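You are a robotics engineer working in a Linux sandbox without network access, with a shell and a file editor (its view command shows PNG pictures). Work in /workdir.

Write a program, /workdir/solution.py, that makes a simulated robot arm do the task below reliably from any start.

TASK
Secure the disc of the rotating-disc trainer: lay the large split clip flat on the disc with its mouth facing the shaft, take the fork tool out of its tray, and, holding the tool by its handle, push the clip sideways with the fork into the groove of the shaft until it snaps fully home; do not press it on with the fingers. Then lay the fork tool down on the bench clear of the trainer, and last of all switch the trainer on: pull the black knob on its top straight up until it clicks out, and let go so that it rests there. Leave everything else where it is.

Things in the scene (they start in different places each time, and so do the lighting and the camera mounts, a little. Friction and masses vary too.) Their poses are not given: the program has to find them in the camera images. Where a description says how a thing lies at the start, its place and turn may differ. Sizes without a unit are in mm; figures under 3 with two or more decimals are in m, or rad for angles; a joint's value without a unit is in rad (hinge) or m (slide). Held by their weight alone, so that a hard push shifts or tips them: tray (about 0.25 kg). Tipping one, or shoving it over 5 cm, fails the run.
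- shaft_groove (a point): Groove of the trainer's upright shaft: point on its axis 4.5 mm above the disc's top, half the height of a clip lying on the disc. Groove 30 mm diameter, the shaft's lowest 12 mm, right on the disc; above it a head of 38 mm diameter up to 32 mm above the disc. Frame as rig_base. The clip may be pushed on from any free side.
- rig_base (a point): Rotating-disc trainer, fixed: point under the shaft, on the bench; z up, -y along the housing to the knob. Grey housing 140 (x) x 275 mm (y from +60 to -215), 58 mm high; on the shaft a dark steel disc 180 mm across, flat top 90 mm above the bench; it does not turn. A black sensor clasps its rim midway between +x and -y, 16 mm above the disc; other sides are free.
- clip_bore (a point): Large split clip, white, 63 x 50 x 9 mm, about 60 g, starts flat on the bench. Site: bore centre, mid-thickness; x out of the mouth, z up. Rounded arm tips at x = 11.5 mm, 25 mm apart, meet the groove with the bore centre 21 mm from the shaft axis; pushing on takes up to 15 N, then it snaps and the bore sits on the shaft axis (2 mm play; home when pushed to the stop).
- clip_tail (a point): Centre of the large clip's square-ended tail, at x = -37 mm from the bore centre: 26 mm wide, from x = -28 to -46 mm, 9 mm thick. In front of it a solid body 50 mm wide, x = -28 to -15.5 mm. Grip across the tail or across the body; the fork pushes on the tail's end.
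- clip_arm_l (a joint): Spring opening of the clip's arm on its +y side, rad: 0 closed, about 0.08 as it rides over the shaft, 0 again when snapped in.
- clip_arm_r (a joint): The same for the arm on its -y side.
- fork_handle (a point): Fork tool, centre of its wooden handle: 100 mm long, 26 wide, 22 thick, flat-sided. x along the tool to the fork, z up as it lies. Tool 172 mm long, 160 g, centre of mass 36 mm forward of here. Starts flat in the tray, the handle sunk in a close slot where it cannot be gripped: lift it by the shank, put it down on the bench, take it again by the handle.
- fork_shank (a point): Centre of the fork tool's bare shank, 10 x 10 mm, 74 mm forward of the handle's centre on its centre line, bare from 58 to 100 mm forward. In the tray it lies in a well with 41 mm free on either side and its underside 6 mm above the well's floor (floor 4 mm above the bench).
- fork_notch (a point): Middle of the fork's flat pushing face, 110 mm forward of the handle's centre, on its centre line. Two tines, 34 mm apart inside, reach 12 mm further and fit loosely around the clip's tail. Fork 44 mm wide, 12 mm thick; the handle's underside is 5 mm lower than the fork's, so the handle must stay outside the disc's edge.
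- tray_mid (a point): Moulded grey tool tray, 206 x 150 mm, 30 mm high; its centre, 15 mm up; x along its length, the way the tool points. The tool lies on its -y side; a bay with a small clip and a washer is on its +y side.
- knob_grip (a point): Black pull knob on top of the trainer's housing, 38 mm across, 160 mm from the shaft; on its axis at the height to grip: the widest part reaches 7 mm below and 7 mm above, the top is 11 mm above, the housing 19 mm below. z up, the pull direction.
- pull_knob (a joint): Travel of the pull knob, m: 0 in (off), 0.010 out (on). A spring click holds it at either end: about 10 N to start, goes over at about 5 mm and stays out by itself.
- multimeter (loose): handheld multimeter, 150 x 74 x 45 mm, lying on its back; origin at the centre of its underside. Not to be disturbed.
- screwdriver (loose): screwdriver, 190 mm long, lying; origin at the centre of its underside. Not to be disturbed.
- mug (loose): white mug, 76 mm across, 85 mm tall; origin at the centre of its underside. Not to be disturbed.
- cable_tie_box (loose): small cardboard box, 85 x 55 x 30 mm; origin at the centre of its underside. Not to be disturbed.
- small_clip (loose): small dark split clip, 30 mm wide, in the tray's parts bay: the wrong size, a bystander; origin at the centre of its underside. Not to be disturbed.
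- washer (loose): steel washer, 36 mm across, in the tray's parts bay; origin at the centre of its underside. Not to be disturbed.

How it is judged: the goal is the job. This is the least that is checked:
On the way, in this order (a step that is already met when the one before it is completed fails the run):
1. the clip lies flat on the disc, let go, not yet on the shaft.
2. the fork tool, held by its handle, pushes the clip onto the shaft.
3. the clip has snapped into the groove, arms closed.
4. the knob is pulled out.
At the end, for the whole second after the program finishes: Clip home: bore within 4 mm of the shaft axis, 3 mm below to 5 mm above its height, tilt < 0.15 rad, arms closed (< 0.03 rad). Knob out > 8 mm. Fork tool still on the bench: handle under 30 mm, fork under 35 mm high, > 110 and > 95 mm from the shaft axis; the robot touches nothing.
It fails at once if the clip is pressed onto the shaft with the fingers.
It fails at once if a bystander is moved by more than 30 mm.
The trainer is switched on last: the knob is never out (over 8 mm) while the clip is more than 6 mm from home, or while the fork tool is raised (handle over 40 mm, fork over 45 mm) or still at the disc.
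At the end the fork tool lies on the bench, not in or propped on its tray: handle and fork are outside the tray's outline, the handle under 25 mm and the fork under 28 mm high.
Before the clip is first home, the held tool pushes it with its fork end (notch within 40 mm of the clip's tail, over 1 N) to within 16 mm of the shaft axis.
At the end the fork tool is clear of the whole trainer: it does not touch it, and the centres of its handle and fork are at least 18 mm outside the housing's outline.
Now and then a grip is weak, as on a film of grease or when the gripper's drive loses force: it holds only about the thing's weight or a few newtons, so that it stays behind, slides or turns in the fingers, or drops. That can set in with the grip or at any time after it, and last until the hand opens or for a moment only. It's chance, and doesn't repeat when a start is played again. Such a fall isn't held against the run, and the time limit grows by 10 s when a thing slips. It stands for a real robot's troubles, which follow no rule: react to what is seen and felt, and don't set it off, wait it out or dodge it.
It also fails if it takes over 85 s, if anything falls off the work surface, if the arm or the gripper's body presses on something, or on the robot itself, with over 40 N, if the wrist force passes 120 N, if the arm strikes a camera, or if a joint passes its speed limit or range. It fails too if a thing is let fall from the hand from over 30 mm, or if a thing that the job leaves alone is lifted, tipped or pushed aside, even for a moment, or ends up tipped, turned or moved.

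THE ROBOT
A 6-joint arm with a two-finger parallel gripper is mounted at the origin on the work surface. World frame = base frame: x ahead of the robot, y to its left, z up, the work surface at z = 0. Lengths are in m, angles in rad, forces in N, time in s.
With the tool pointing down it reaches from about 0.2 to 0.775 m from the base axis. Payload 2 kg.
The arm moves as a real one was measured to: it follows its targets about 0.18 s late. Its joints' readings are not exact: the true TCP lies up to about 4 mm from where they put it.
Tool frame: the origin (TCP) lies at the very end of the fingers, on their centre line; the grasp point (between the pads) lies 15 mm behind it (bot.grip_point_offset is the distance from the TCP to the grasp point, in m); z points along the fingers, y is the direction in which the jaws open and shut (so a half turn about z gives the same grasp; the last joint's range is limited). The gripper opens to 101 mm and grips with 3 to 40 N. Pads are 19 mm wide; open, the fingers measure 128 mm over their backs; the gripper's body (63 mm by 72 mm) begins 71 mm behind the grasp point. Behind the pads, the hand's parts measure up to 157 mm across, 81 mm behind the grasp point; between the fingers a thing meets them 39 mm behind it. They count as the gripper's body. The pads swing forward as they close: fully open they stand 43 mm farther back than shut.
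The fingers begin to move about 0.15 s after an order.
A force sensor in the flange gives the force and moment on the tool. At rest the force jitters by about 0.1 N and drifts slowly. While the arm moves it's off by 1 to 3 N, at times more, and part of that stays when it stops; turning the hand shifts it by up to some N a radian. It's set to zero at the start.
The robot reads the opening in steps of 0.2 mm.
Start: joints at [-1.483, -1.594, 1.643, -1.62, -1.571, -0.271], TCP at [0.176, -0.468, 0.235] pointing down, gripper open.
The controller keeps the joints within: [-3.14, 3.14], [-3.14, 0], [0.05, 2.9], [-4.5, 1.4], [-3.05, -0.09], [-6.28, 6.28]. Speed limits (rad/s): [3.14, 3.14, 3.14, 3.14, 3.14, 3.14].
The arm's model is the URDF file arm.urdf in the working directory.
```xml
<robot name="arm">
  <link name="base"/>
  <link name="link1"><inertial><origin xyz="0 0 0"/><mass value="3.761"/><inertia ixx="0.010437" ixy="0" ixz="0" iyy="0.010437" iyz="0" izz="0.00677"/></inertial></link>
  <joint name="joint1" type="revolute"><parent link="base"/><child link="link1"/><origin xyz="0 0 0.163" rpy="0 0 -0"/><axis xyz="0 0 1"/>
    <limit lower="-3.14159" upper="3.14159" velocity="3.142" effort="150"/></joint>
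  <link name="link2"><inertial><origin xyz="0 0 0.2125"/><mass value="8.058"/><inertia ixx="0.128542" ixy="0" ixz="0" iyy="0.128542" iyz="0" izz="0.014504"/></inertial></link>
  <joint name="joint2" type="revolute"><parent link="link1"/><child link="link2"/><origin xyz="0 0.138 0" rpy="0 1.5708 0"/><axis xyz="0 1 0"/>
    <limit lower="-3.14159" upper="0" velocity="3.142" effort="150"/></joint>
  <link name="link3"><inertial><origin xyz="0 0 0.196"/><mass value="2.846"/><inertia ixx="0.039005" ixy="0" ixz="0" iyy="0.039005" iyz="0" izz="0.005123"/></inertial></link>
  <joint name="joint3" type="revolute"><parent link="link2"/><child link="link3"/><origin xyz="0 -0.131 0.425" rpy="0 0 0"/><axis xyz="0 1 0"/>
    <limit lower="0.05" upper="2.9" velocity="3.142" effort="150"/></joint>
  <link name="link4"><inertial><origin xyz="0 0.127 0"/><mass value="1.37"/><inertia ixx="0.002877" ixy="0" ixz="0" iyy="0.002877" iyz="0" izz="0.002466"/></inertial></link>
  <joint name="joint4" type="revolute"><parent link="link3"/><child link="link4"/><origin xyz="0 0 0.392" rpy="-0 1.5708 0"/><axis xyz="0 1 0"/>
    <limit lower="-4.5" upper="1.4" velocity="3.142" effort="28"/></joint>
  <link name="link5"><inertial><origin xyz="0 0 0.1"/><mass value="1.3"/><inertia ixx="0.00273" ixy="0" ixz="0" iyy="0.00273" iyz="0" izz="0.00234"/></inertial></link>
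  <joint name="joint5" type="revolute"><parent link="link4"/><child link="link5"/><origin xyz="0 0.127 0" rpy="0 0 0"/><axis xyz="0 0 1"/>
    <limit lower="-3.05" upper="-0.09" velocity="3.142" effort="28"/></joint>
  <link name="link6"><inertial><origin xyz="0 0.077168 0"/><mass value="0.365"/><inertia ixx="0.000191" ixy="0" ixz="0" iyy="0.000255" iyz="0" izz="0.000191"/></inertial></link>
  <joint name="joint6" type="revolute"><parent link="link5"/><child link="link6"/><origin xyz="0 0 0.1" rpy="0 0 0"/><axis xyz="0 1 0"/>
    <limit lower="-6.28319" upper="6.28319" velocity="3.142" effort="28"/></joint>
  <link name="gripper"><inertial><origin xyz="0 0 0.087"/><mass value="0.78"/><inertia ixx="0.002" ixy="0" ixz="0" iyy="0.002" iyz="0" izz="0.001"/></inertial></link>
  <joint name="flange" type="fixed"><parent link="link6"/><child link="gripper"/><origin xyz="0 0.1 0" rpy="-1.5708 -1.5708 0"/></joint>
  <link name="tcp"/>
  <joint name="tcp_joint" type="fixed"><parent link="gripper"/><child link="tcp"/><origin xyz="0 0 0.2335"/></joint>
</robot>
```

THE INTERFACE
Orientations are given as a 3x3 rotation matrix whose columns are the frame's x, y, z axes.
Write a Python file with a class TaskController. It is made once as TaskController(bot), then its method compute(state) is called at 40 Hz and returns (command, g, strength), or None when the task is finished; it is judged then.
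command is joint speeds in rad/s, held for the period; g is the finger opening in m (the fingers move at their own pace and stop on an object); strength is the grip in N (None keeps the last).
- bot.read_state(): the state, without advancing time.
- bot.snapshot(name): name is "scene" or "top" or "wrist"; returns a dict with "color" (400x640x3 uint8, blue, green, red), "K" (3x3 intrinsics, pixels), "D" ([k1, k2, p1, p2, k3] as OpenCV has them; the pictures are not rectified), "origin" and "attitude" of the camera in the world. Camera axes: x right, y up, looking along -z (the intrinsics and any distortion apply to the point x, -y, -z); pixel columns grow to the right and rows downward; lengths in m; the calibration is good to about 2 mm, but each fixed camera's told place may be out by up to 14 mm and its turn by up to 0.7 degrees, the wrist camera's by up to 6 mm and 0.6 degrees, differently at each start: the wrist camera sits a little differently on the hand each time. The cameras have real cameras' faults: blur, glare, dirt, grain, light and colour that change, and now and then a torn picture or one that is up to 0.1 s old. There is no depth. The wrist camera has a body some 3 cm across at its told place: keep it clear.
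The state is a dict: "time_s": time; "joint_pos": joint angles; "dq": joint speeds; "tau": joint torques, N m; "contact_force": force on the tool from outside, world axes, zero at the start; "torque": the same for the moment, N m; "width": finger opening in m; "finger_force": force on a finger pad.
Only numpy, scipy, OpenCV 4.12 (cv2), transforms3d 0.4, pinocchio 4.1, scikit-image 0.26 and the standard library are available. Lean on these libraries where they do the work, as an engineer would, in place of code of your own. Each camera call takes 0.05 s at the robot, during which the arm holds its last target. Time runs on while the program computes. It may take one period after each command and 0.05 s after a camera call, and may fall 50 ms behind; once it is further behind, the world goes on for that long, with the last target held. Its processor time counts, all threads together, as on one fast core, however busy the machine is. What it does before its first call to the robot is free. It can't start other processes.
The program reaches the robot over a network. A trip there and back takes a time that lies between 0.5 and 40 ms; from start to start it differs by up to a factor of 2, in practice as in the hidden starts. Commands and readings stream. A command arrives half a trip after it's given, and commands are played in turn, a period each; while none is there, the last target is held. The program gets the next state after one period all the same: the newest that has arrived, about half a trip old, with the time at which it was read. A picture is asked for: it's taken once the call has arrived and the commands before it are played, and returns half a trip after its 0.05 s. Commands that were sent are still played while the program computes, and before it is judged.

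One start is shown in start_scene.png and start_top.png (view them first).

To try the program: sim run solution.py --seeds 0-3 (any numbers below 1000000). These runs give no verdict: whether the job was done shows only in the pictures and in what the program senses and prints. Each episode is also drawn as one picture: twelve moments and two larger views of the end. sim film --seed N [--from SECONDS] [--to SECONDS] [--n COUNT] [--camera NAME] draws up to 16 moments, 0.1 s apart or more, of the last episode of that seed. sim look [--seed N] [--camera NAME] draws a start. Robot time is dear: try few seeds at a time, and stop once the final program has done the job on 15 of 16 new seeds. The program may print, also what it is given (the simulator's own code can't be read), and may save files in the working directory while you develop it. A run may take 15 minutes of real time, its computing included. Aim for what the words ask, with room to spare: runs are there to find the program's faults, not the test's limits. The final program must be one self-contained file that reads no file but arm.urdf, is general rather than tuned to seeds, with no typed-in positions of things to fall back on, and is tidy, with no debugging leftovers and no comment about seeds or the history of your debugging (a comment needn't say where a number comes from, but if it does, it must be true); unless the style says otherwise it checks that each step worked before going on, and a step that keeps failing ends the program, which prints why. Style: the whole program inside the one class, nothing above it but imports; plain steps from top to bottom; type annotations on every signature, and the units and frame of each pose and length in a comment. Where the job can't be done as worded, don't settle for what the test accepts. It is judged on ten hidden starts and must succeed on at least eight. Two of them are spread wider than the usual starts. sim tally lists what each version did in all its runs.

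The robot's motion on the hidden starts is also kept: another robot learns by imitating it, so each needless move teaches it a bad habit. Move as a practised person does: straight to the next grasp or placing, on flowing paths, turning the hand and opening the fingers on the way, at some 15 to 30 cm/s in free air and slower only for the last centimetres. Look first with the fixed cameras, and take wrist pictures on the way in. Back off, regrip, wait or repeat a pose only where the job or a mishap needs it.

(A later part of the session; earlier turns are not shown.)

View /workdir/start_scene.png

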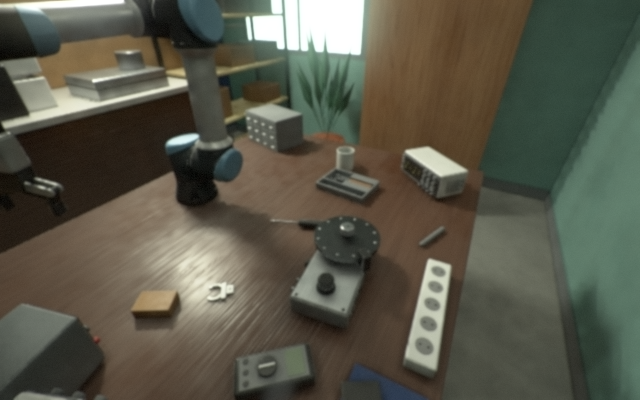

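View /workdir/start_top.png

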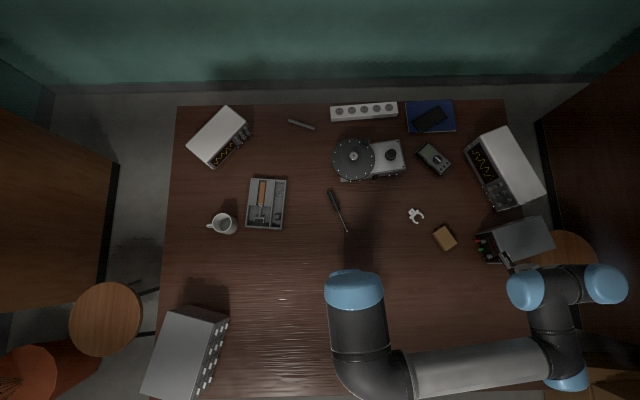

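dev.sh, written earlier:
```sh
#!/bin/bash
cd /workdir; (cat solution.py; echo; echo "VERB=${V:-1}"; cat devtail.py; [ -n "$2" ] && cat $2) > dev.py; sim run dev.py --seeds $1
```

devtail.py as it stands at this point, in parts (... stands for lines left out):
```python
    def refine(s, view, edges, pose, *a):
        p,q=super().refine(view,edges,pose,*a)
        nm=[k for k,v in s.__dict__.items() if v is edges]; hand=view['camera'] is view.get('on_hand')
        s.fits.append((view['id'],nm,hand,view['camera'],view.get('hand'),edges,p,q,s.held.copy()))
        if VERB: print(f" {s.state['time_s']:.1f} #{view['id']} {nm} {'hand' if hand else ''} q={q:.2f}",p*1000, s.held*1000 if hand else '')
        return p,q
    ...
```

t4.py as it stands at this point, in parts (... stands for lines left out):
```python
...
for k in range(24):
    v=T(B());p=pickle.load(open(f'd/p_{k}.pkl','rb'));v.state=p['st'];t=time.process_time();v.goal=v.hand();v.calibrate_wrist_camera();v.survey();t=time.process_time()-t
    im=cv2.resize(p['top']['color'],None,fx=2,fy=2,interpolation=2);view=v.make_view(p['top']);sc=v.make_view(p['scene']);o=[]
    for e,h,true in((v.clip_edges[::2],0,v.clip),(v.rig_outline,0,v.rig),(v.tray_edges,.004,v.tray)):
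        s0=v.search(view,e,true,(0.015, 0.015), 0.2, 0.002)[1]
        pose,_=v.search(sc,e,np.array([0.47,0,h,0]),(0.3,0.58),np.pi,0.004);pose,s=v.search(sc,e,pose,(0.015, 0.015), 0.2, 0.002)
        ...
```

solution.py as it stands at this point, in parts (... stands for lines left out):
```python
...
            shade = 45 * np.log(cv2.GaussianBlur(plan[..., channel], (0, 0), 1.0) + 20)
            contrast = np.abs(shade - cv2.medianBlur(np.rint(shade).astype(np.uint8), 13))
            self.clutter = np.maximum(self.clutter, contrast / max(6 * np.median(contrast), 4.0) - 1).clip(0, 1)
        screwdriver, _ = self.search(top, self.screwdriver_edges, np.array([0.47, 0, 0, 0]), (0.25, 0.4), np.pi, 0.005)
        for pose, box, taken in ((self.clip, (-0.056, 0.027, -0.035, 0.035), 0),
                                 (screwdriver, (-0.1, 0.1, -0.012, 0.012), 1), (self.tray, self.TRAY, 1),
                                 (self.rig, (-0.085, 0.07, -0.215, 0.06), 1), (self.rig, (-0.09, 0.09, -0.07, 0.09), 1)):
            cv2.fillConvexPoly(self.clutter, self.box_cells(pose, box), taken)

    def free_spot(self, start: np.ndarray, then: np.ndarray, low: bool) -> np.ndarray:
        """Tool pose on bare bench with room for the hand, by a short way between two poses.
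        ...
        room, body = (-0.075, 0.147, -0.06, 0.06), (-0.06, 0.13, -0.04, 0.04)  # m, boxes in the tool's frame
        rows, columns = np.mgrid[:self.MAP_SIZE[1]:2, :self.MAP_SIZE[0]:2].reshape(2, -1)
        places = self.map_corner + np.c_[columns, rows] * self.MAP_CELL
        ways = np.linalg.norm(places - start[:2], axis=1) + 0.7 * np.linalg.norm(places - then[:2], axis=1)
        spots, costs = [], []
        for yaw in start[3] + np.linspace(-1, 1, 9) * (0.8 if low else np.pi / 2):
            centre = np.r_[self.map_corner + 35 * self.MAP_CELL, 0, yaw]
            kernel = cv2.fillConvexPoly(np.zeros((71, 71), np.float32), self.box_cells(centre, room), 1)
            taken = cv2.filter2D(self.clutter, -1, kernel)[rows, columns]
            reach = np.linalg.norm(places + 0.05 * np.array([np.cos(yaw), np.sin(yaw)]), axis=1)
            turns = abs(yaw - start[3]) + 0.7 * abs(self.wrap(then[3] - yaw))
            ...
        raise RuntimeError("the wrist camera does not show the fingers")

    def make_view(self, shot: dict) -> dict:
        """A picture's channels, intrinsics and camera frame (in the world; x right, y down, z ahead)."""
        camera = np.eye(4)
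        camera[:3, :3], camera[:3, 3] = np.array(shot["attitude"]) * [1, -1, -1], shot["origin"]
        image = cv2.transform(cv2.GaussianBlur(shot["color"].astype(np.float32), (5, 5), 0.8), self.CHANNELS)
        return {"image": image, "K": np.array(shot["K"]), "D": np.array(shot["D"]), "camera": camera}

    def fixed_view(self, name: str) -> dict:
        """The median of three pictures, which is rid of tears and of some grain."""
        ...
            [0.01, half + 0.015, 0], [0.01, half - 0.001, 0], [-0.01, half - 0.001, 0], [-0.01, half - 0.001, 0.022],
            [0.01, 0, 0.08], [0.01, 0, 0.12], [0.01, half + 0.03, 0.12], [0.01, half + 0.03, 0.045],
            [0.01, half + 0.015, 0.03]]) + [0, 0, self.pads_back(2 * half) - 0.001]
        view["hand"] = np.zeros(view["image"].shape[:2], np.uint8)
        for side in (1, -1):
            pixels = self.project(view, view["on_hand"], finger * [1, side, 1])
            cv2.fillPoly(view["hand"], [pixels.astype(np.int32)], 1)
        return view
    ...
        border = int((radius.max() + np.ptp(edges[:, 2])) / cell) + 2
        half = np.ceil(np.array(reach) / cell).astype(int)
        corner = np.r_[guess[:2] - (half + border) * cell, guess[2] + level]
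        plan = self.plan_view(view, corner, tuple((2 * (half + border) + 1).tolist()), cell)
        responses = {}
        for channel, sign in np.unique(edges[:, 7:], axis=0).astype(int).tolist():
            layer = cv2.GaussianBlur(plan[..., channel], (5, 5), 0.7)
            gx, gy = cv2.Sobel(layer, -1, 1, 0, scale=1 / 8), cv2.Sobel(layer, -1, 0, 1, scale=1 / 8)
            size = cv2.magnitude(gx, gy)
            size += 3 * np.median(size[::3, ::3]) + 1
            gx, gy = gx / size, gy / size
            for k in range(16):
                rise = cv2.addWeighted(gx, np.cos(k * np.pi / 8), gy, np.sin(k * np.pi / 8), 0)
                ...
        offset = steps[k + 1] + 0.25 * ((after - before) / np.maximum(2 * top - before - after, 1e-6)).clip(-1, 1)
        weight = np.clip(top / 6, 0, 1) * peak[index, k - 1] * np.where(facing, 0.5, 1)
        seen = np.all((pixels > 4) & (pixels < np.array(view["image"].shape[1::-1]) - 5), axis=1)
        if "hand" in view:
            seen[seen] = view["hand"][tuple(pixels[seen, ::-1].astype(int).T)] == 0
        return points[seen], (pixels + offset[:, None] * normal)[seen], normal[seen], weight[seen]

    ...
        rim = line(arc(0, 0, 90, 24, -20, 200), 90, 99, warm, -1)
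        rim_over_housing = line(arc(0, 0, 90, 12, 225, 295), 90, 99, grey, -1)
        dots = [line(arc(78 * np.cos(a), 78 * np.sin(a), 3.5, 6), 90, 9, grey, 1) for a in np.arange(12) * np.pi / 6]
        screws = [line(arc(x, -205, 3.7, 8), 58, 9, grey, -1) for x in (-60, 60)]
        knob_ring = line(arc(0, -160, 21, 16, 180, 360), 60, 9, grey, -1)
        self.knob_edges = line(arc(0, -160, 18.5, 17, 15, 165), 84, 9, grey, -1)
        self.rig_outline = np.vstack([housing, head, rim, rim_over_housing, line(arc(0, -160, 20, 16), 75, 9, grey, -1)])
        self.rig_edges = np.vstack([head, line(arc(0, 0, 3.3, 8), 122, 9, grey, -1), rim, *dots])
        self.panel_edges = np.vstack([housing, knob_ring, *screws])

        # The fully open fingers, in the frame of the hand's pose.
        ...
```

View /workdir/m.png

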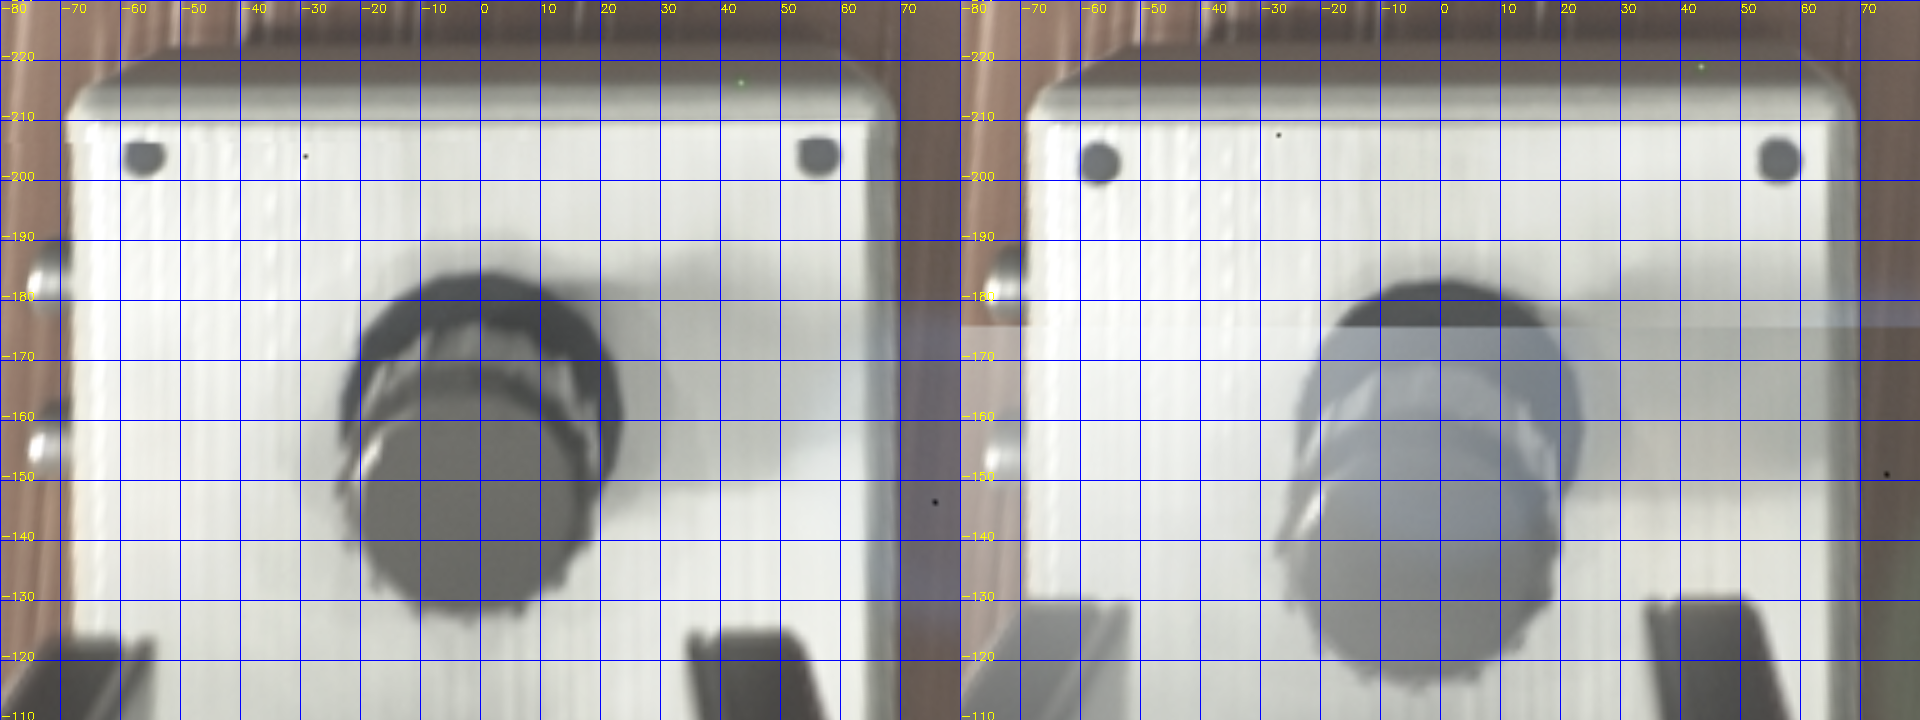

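```bash
cd /workdir; cat > ed.py <<'E'
def sub(*pairs):
    s=open('/workdir/solution.py').read()
    for a,b in pairs:
        assert s.count(a)==1,(s.count(a),a)
        s=s.replace(a,b)
    open('/workdir/solution.py','w').write(s)
E
sed -i 's/view\["hand"\]/view["hidden"]/g; s/"hand" in view/"hidden" in view/' solution.py; sed -i "s/view.get('hand')/view.get('hidden')/" devtail.py
python - <<'E'
from ed import sub
sub(('''[line(arc(x, -205, 3.7, 8), 58, 9, grey, -1) for x in (-60, 60)]''','''[line(arc(x, -202.3, 3.6, 10), 58, 9, grey, -1) for x in (-56.3, 56.3)]'''),
('''line(arc(0, -160, 21, 16, 180, 360), 60, 9, grey, -1)''','''line(arc(0, -160, 23, 24, 180, 360), 58, 9, grey, -1)'''),
('''np.vstack([housing, knob_ring, *screws])''','''np.vstack([knob_ring, *screws])'''),
('''line(arc(0, -160, 18.5, 17, 15, 165), 84''','''line(arc(0, -160, 19, 17, 15, 165), 84'''),
('''        plan = self.plan_view(view, corner, tuple((2 * (half + border) + 1).tolist()), cell)
''','''        extent = tuple((2 * (half + border) + 1).tolist())
        plan = self.plan_view(view, corner, extent, cell)
        shown = self.plan_view({**view, "image": view["hidden"]}, corner, extent, cell) == 0
'''),
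('''gx, gy = gx / size, gy / size''','''gx, gy = gx / size * shown, gy / size * shown'''),
('''        if "hidden" in view:
            seen[seen]''','''        seen[seen]'''),
('''        view["hidden"] = np.zeros(view["image"].shape[:2], np.uint8)
''',''),
('''"camera": camera}
''','''"camera": camera,
                "hidden": np.zeros(image.shape[:2], np.uint8)}
'''),
('''channels, intrinsics and camera frame (in the world; x right, y down, z ahead)."""''','''channels, intrinsics, camera frame (world; x right, y down, z ahead) and an empty mask."""'''),
('''        screwdriver, _ = self.search(top, self.screwdriver_edges, np.array([0.47, 0, 0, 0]), (0.25, 0.4), np.pi, 0.005)
        for pose, box, taken in ((self.clip, (-0.056, 0.027, -0.035, 0.035), 0),
                                 (screwdriver, (-0.1, 0.1, -0.012, 0.012), 1), (self.tray, self.TRAY, 1),
                                 (self.rig, (-0.085, 0.07, -0.215, 0.06), 1), (self.rig, (-0.09, 0.09, -0.07, 0.09), 1)):
            cv2.fillConvexPoly(self.clutter, self.box_cells(pose, box), taken)
''','''        cv2.fillConvexPoly(self.clutter, self.box_cells(self.clip, (-0.056, 0.027, -0.035, 0.035)), 0)
        housing, disc = (-0.085, 0.07, -0.215, 0.06), (-0.09, 0.09, -0.07, 0.09)  # m, boxes in the trainer's frame
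        for pose, box in ((self.tray, self.TRAY), (self.rig, housing), (self.rig, disc)):
            cv2.fillConvexPoly(self.clutter, self.box_cells(pose, box), 1)
            ground = self.map_corner + self.box_cells(pose, box) * self.MAP_CELL
            pixels = self.project(top, top["camera"], np.c_[ground, np.full(4, self.TRAY_TOP)]).astype(np.int32)
            cv2.polylines(cv2.fillConvexPoly(top["hidden"], pixels, 1), [pixels], True, 1, 7)
        # The screwdriver's blade is too thin to stand out, so it is found by its shape.
        screwdriver, _ = self.search(top, self.screwdriver_edges, np.array([0.42, 0, 0, 0]), (0.2, 0.35), np.pi, 0.004)
        cv2.fillConvexPoly(self.clutter, self.box_cells(screwdriver, (-0.1, 0.105, -0.012, 0.012)), 1)
'''),
('''+ 0.7 * np.linalg.norm(places - then[:2], axis=1)''','''+ 0.3 * np.linalg.norm(places - then[:2], axis=1)'''),
('''            kernel = cv2.fillConvexPoly(np.zeros((71, 71), np.float32), self.box_cells(centre, room), 1)
''','''            kernel = cv2.fillConvexPoly(np.zeros((81, 81), np.float32), self.box_cells(centre, room), 1)
            kernel += 0.03 * cv2.dilate(kernel, np.ones((9, 9)))  # a little more room is worth a little more way
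'''),('35 * self.MAP_CELL','40 * self.MAP_CELL'))
E
sed -i 's/^    sd,_=.*/    sd=SD[-1]/; s/^I=\[\]/I=[];SD=[]\n_s=T.search\ndef sr(s,v,e,*a):\n    r=_s(s,v,e,*a)\n    if e is s.screwdriver_edges: SD.append(r[0])\n    return r\nT.search=sr/; s/^    for e,h,true in(/    for e,h,true in 0*(/' t4.py; python t4.py | tail -4; ./dev.sh 0-3
```

View /workdir/m.png

```text
22 0.78 (-0.022, 0.05)
23 1.11 (-0.022, 0.05)
[ 6.13690534e-01 -1.65372552e-02  1.41358401e-06 -7.59983695e-02] 0.9772727272727273 [(array([ 0.61385626, -0.01645584,  0.001693  , -0.07401254]), 0.8823529411764706), (array([ 0.61385784, -0.01651748,  0.0017159 , -0.07378691]), 0.9411764705882353)]
[ 6.14261964e-01 -1.56008771e-02  1.41358401e-06 -8.01431420e-02] 0.9545454545454546 [(array([ 0.61450527, -0.01557179,  0.00598675, -0.07317453]), 0.17647058823529413), (array([ 0.61439134, -0.01554574,  0.01501039, -0.07871341]), 0.8823529411764706)]
seed 0: stopped at 27.12 s: the program stopped with an error, or used up its computing time (27.12 s, 1.49 s of it while the program computed)
  peaks (forces smoothed over 0.04 s; joint_speed as a share of its limit): {'wrist_N': 56.22, 'joint_speed': 0.74}
  printed:
    Traceback (most recent call last):
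      File "/workdir/dev.py", line 937, in compute
        if out is None or 84<st['time_s']<84.03: pickle.dump(dict(log=s.log,fits=s.fits,shots=s.shots,mount=s.mount,spot=s.spot,rig=s.rig),open(f'd/r_{s.name}.pkl','wb'))
                                                                                                            ^^^^^^^
    AttributeError: 'TaskController' object has no attribute 'mount'
    LOG 0001
     3.1 #3 ['clip_edges']  q=0.87 [ 365.8 -253.1    0.   815.4] 
     6.9 #4 ['rig_edges']  q=0.64 [ 631.   -17.8    0.  -106.9] 
     6.9 #4 ['clip_edges'] hand q=0.84 [23.2  0.2  4.7  3.2] [22.   0.   4.7  0. ]
     8.1 #5 ['rig_edges']  q=0.49 [ 630.3  -17.6    0.  -106.7] 
     8.2 #6 ['rig_edges']  q=0.49 [ 630.4  -17.7    0.  -106.9] 
     8.3 #7 ['rig_edges']  q=0.56 [ 630.4  -17.7    0.  -106.3] 
     8.3 #5 ['clip_edges']  q=0.71 [  635.1    17.4    90.  -1686. ] 
     10.2 #8 ['tool_edges']  q=0.93 [ 659.3  234.1    4.  2918.5] 
     11.7 #9 ['fork_edges'] hand q=0.97 [-70.9   0.2  -6.    5.7] [-71.   0.  -5.   0.]
    At 11.9 s, trying to take the tool out of its tray: the tool caught on something.
     16.9 #10 ['tool_edges']  q=0.97 [ 660.5  233.6    0.  2924.1] 
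     16.9 #10 ['tool_edges']  q=0.93 [ 657.2  233.4   15.  2922.2] 
     16.9 #10 ['tool_edges']  q=0.69 [ 654.2  233.3   30.  2921.5] 
     18.1 #11 ['tool_edges']  q=0.85 [ 660.3  234.7    0.  2921.6] 
     19.5 #12 ['fork_edges'] hand q=0.97 [-69.4   0.3  -1.1   5.1] [-71.   0.  -5.   0.]
    At 19.8 s, trying to take the tool out of its tray: the tool caught on something.
     22.5 #13 ['tool_edges']  q=0.71 [ 662.6  233.5    0.  2894. ] 
     22.5 #13 ['tool_edges']  q=0.65 [ 654.   234.3   15.  2888.4] 
     22.5 #13 ['tool_edges']  q=0.65 [ 640.8  236.4   30.  2898.8] 
     23.6 #14 ['tool_edges']  q=0.57 [ 665.4  234.8    0.  2903.5] 
    At 24.1 s, trying to take the tool out of its tray: the fingers came down on something.
     25.2 #15 ['tool_edges']  q=0.68 [ 663.2  233.7    0.  2894.4] 
     25.2 #15 ['tool_edges']  q=0.69 [ 655.1  234.2   15.  2885.7] 
     25.2 #15 ['tool_edges']  q=0.65 [ 645.   235.8   30.  2889.6] 
     26.5 #16 ['tool_edges']  q=0.47 [ 665.7  234.9    0.  2900.5] 
     26.6 #17 ['tool_edges']  q=0.54 [ 668.3  234.3    0.  2899.6] 
    At 27.1 s, trying to take the tool out of its tray: the hand met something hard.
    Stopped at 27.1 s: could not take the tool out of its tray in 4 tries.
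seed 1: stopped at 27.12 s: the program stopped with an error, or used up its computing time (27.12 s, 0.47 s of it while the program computed)
  peaks (forces smoothed over 0.04 s; joint_speed as a share of its limit): {'wrist_N': 14.81, 'joint_speed': 0.71}
  printed:
    Traceback (most recent call last):
      File "/workdir/dev.py", line 937, in compute
        if out is None or 84<st['time_s']<84.03: pickle.dump(dict(log=s.log,fits=s.fits,shots=s.shots,mount=s.mount,spot=s.spot,rig=s.rig),open(f'd/r_{s.name}.pkl','wb'))
                                                                                                            ^^^^^^^
    AttributeError: 'TaskController' object has no attribute 'mount'
    LOG 2601
     3.0 #3 ['clip_edges']  q=0.76 [ 515.5 -347.6    0.  -186.1] 
     7.0 #4 ['rig_edges']  q=0.88 [623.9  44.3   0.  220.9] 
     7.0 #4 ['clip_edges'] hand q=0.65 [22.7  0.   4.7  8.6] [22.   0.   4.7  0. ]
     8.3 #5 ['rig_edges']  q=0.71 [623.7  44.5   0.  220.7] 
     8.3 #5 ['clip_edges']  q=0.63 [  616.3    79.3    90.  -1342.7] 
     10.6 #6 ['tool_edges']  q=0.90 [ 590.2  384.4    4.  2881.5] 
     12.1 #7 ['fork_edges'] hand q=0.93 [-71.3  -1.   -7.6   4.3] [-71.   0.  -5.   0.]
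     14.2 #8 ['tool_edges']  q=1.00 [ 431.9  208.7    0.  2889.4] 
     17.2 #9 ['fork_edges'] hand q=0.71 [-26.2  -0.8  -4.6   4.5] [-25.    0.   -2.7   0. ]
     19.5 #10 ['clip_edges']  q=0.60 [  623.7    39.5    90.  -1369.5] 
    At 19.5 s, trying to push the clip home: the clip stopped -5 mm short.
     21.8 #11 ['tool_edges']  q=0.78 [  452.5   187.9     0.  -1755.4] 
     23.4 #12 ['clip_edges']  q=0.71 [  624.6    43.6    90.  -1348.4] 
     24.6 #13 ['panel_edges']  q=1.00 [625.6  43.8   0.  221.3] 
     27.1 #14 ['panel_edges']  q=0.98 [625.3  43.8   0.  221.7] 
     27.1 #14 ['knob_edges']  q=0.12 [625.5  43.9   4.7 228.8] 
     27.1 #14 ['knob_edges']  q=0.82 [625.5  43.8  12.3 222.8] 
    Done at 27.1 s.
seed 2: stopped at 26.62 s: the program stopped with an error, or used up its computing time (26.62 s, 0.67 s of it while the program computed)
  peaks (forces smoothed over 0.04 s; joint_speed as a share of its limit): {'wrist_N': 15.36, 'joint_speed': 0.73}
  printed:
    Traceback (most recent call last):
      File "/workdir/dev.py", line 937, in compute
        if out is None or 84<st['time_s']<84.03: pickle.dump(dict(log=s.log,fits=s.fits,shots=s.shots,mount=s.mount,spot=s.spot,rig=s.rig),open(f'd/r_{s.name}.pkl','wb'))
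                                                                                                            ^^^^^^^
    AttributeError: 'TaskController' object has no attribute 'mount'
    LOG 1043
     3.0 #3 ['clip_edges']  q=0.82 [ 445.  -295.7    0.  1108.1] 
     7.0 #4 ['rig_edges']  q=0.78 [612.7 -14.7   0.  -77.9] 
     7.0 #4 ['clip_edges'] hand q=0.76 [22.7 -0.1  4.7 -4.1] [22.   0.   4.7  0. ]
     8.2 #5 ['rig_edges']  q=0.60 [612.8 -14.7   0.  -78.2] 
     8.2 #5 ['clip_edges']  q=0.74 [  615.4    20.6    90.  -1651.1] 
     10.9 #6 ['tool_edges']  q=0.93 [ 447.6  385.7    4.  3007.2] 
     12.3 #7 ['fork_edges'] hand q=0.88 [-71.6  -0.8  -7.9   5.8] [-71.   0.  -5.   0.]
     14.2 #8 ['tool_edges']  q=0.90 [ 456.   197.3    0.  3030.5] 
     16.9 #9 ['fork_edges'] hand q=0.96 [-25.8  -0.2  -2.1  -0.7] [-25.    0.   -2.7   0. ]
     19.4 #10 ['clip_edges']  q=0.78 [  611.8   -15.7    90.  -1656.8] 
     21.5 #11 ['tool_edges']  q=0.87 [  647.4   249.6     0.  -1640.6] 
     24.2 #12 ['panel_edges']  q=1.00 [614.  -15.6   0.  -79. ] 
     26.6 #13 ['panel_edges']  q=0.95 [614.4 -15.6   0.  -81.4] 
     26.6 #13 ['knob_edges']  q=0.18 [614.7 -15.6   5.6 -74.9] 
     26.6 #13 ['knob_edges']  q=0.82 [614.5 -15.6  14.2 -80.8] 
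    Done at 26.6 s.
seed 3: stopped at 34.07 s: the program stopped with an error, or used up its computing time (34.07 s, 0.67 s of it while the program computed)
  peaks (forces smoothed over 0.04 s; joint_speed as a share of its limit): {'wrist_N': 15.04, 'joint_speed': 0.68}
  printed:
    Traceback (most recent call last):
      File "/workdir/dev.py", line 937, in compute
        if out is None or 84<st['time_s']<84.03: pickle.dump(dict(log=s.log,fits=s.fits,shots=s.shots,mount=s.mount,spot=s.spot,rig=s.rig),open(f'd/r_{s.name}.pkl','wb'))
                                                                                                            ^^^^^^^
    AttributeError: 'TaskController' object has no attribute 'mount'
    LOG 3142
     3.0 #3 ['clip_edges']  q=0.78 [  409.1  -273.6     0.  -2438. ] 
     6.4 #4 ['rig_edges']  q=0.75 [605.2 -20.3   0.   91. ] 
     6.4 #4 ['clip_edges'] hand q=0.87 [22.3 -0.3  4.7 -3.6] [22.   0.   4.7  0. ]
     7.5 #5 ['rig_edges']  q=0.62 [604.8 -20.2   0.   91.3] 
     7.5 #5 ['clip_edges']  q=0.76 [  601.9    15.     90.  -1485.5] 
     10.2 #6 ['tool_edges']  q=0.94 [ 484.2  406.4    4.  2912.7] 
     11.7 #7 ['fork_edges'] hand q=0.80 [-72.4  -0.5 -12.    1.2] [-71.   0.  -5.   0.]
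     11.8 #8 ['fork_edges'] hand q=0.78 [-72.5  -0.4 -12.2  -0.1] [-71.   0.  -5.   0.]
    At 12.9 s, trying to take the tool out of its tray: the shank turned in the fingers.
     14.1 #9 ['tool_edges']  q=0.92 [ 482.8  406.     4.  2911.8] 
     15.6 #10 ['fork_edges'] hand q=0.80 [-72.1  -0.3 -11.5  -0.1] [-71.   0.  -5.   0.]
     15.7 #11 ['fork_edges'] hand q=0.83 [-72.2  -0.1 -11.9  -2.5] [-71.   0.  -5.   0.]
    At 16.8 s, trying to take the tool out of its tray: the shank turned in the fingers.
     18.0 #12 ['tool_edges']  q=0.91 [ 481.7  405.6    4.  2911. ] 
     19.4 #13 ['fork_edges'] hand q=0.77 [-72.1  -0.1 -11.6  -2.2] [-71.   0.  -5.   0.]
     19.5 #14 ['fork_edges'] hand q=0.72 [-70.7   1.3  -7.4  -5.5] [-71.   0.  -5.   0.]
     21.5 #15 ['tool_edges']  q=0.96 [ 467.   207.5    0.  2927.2] 
     24.3 #16 ['fork_edges'] hand q=0.88 [-25.9  -0.   -3.2  -4.7] [-25.    0.   -2.7   0. ]
     26.7 #17 ['clip_edges']  q=0.66 [  603.8   -21.2    90.  -1490.2] 
     28.9 #18 ['tool_edges']  q=0.80 [  648.5   248.1     0.  -1498.7] 
     31.6 #19 ['panel_edges']  q=1.00 [607.  -20.7   0.   90.7] 
     34.0 #20 ['panel_edges']  q=0.98 [607.  -20.6   0.   90.2] 
     34.0 #20 ['knob_edges']  q=0.18 [607.2 -20.5   5.5  94.8] 
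     34.0 #20 ['knob_edges']  q=0.94 [607.1 -20.5  14.4  90.7] 
    Done at 34.0 s.
seed 0 drawn, picture: /workdir/pics/film_30_0.png
seed 1 drawn, picture: /workdir/pics/film_30_1.png
seed 2 drawn, picture: /workdir/pics/film_30_2.png
seed 3 drawn, picture: /workdir/pics/film_30_3.png
4 run
```

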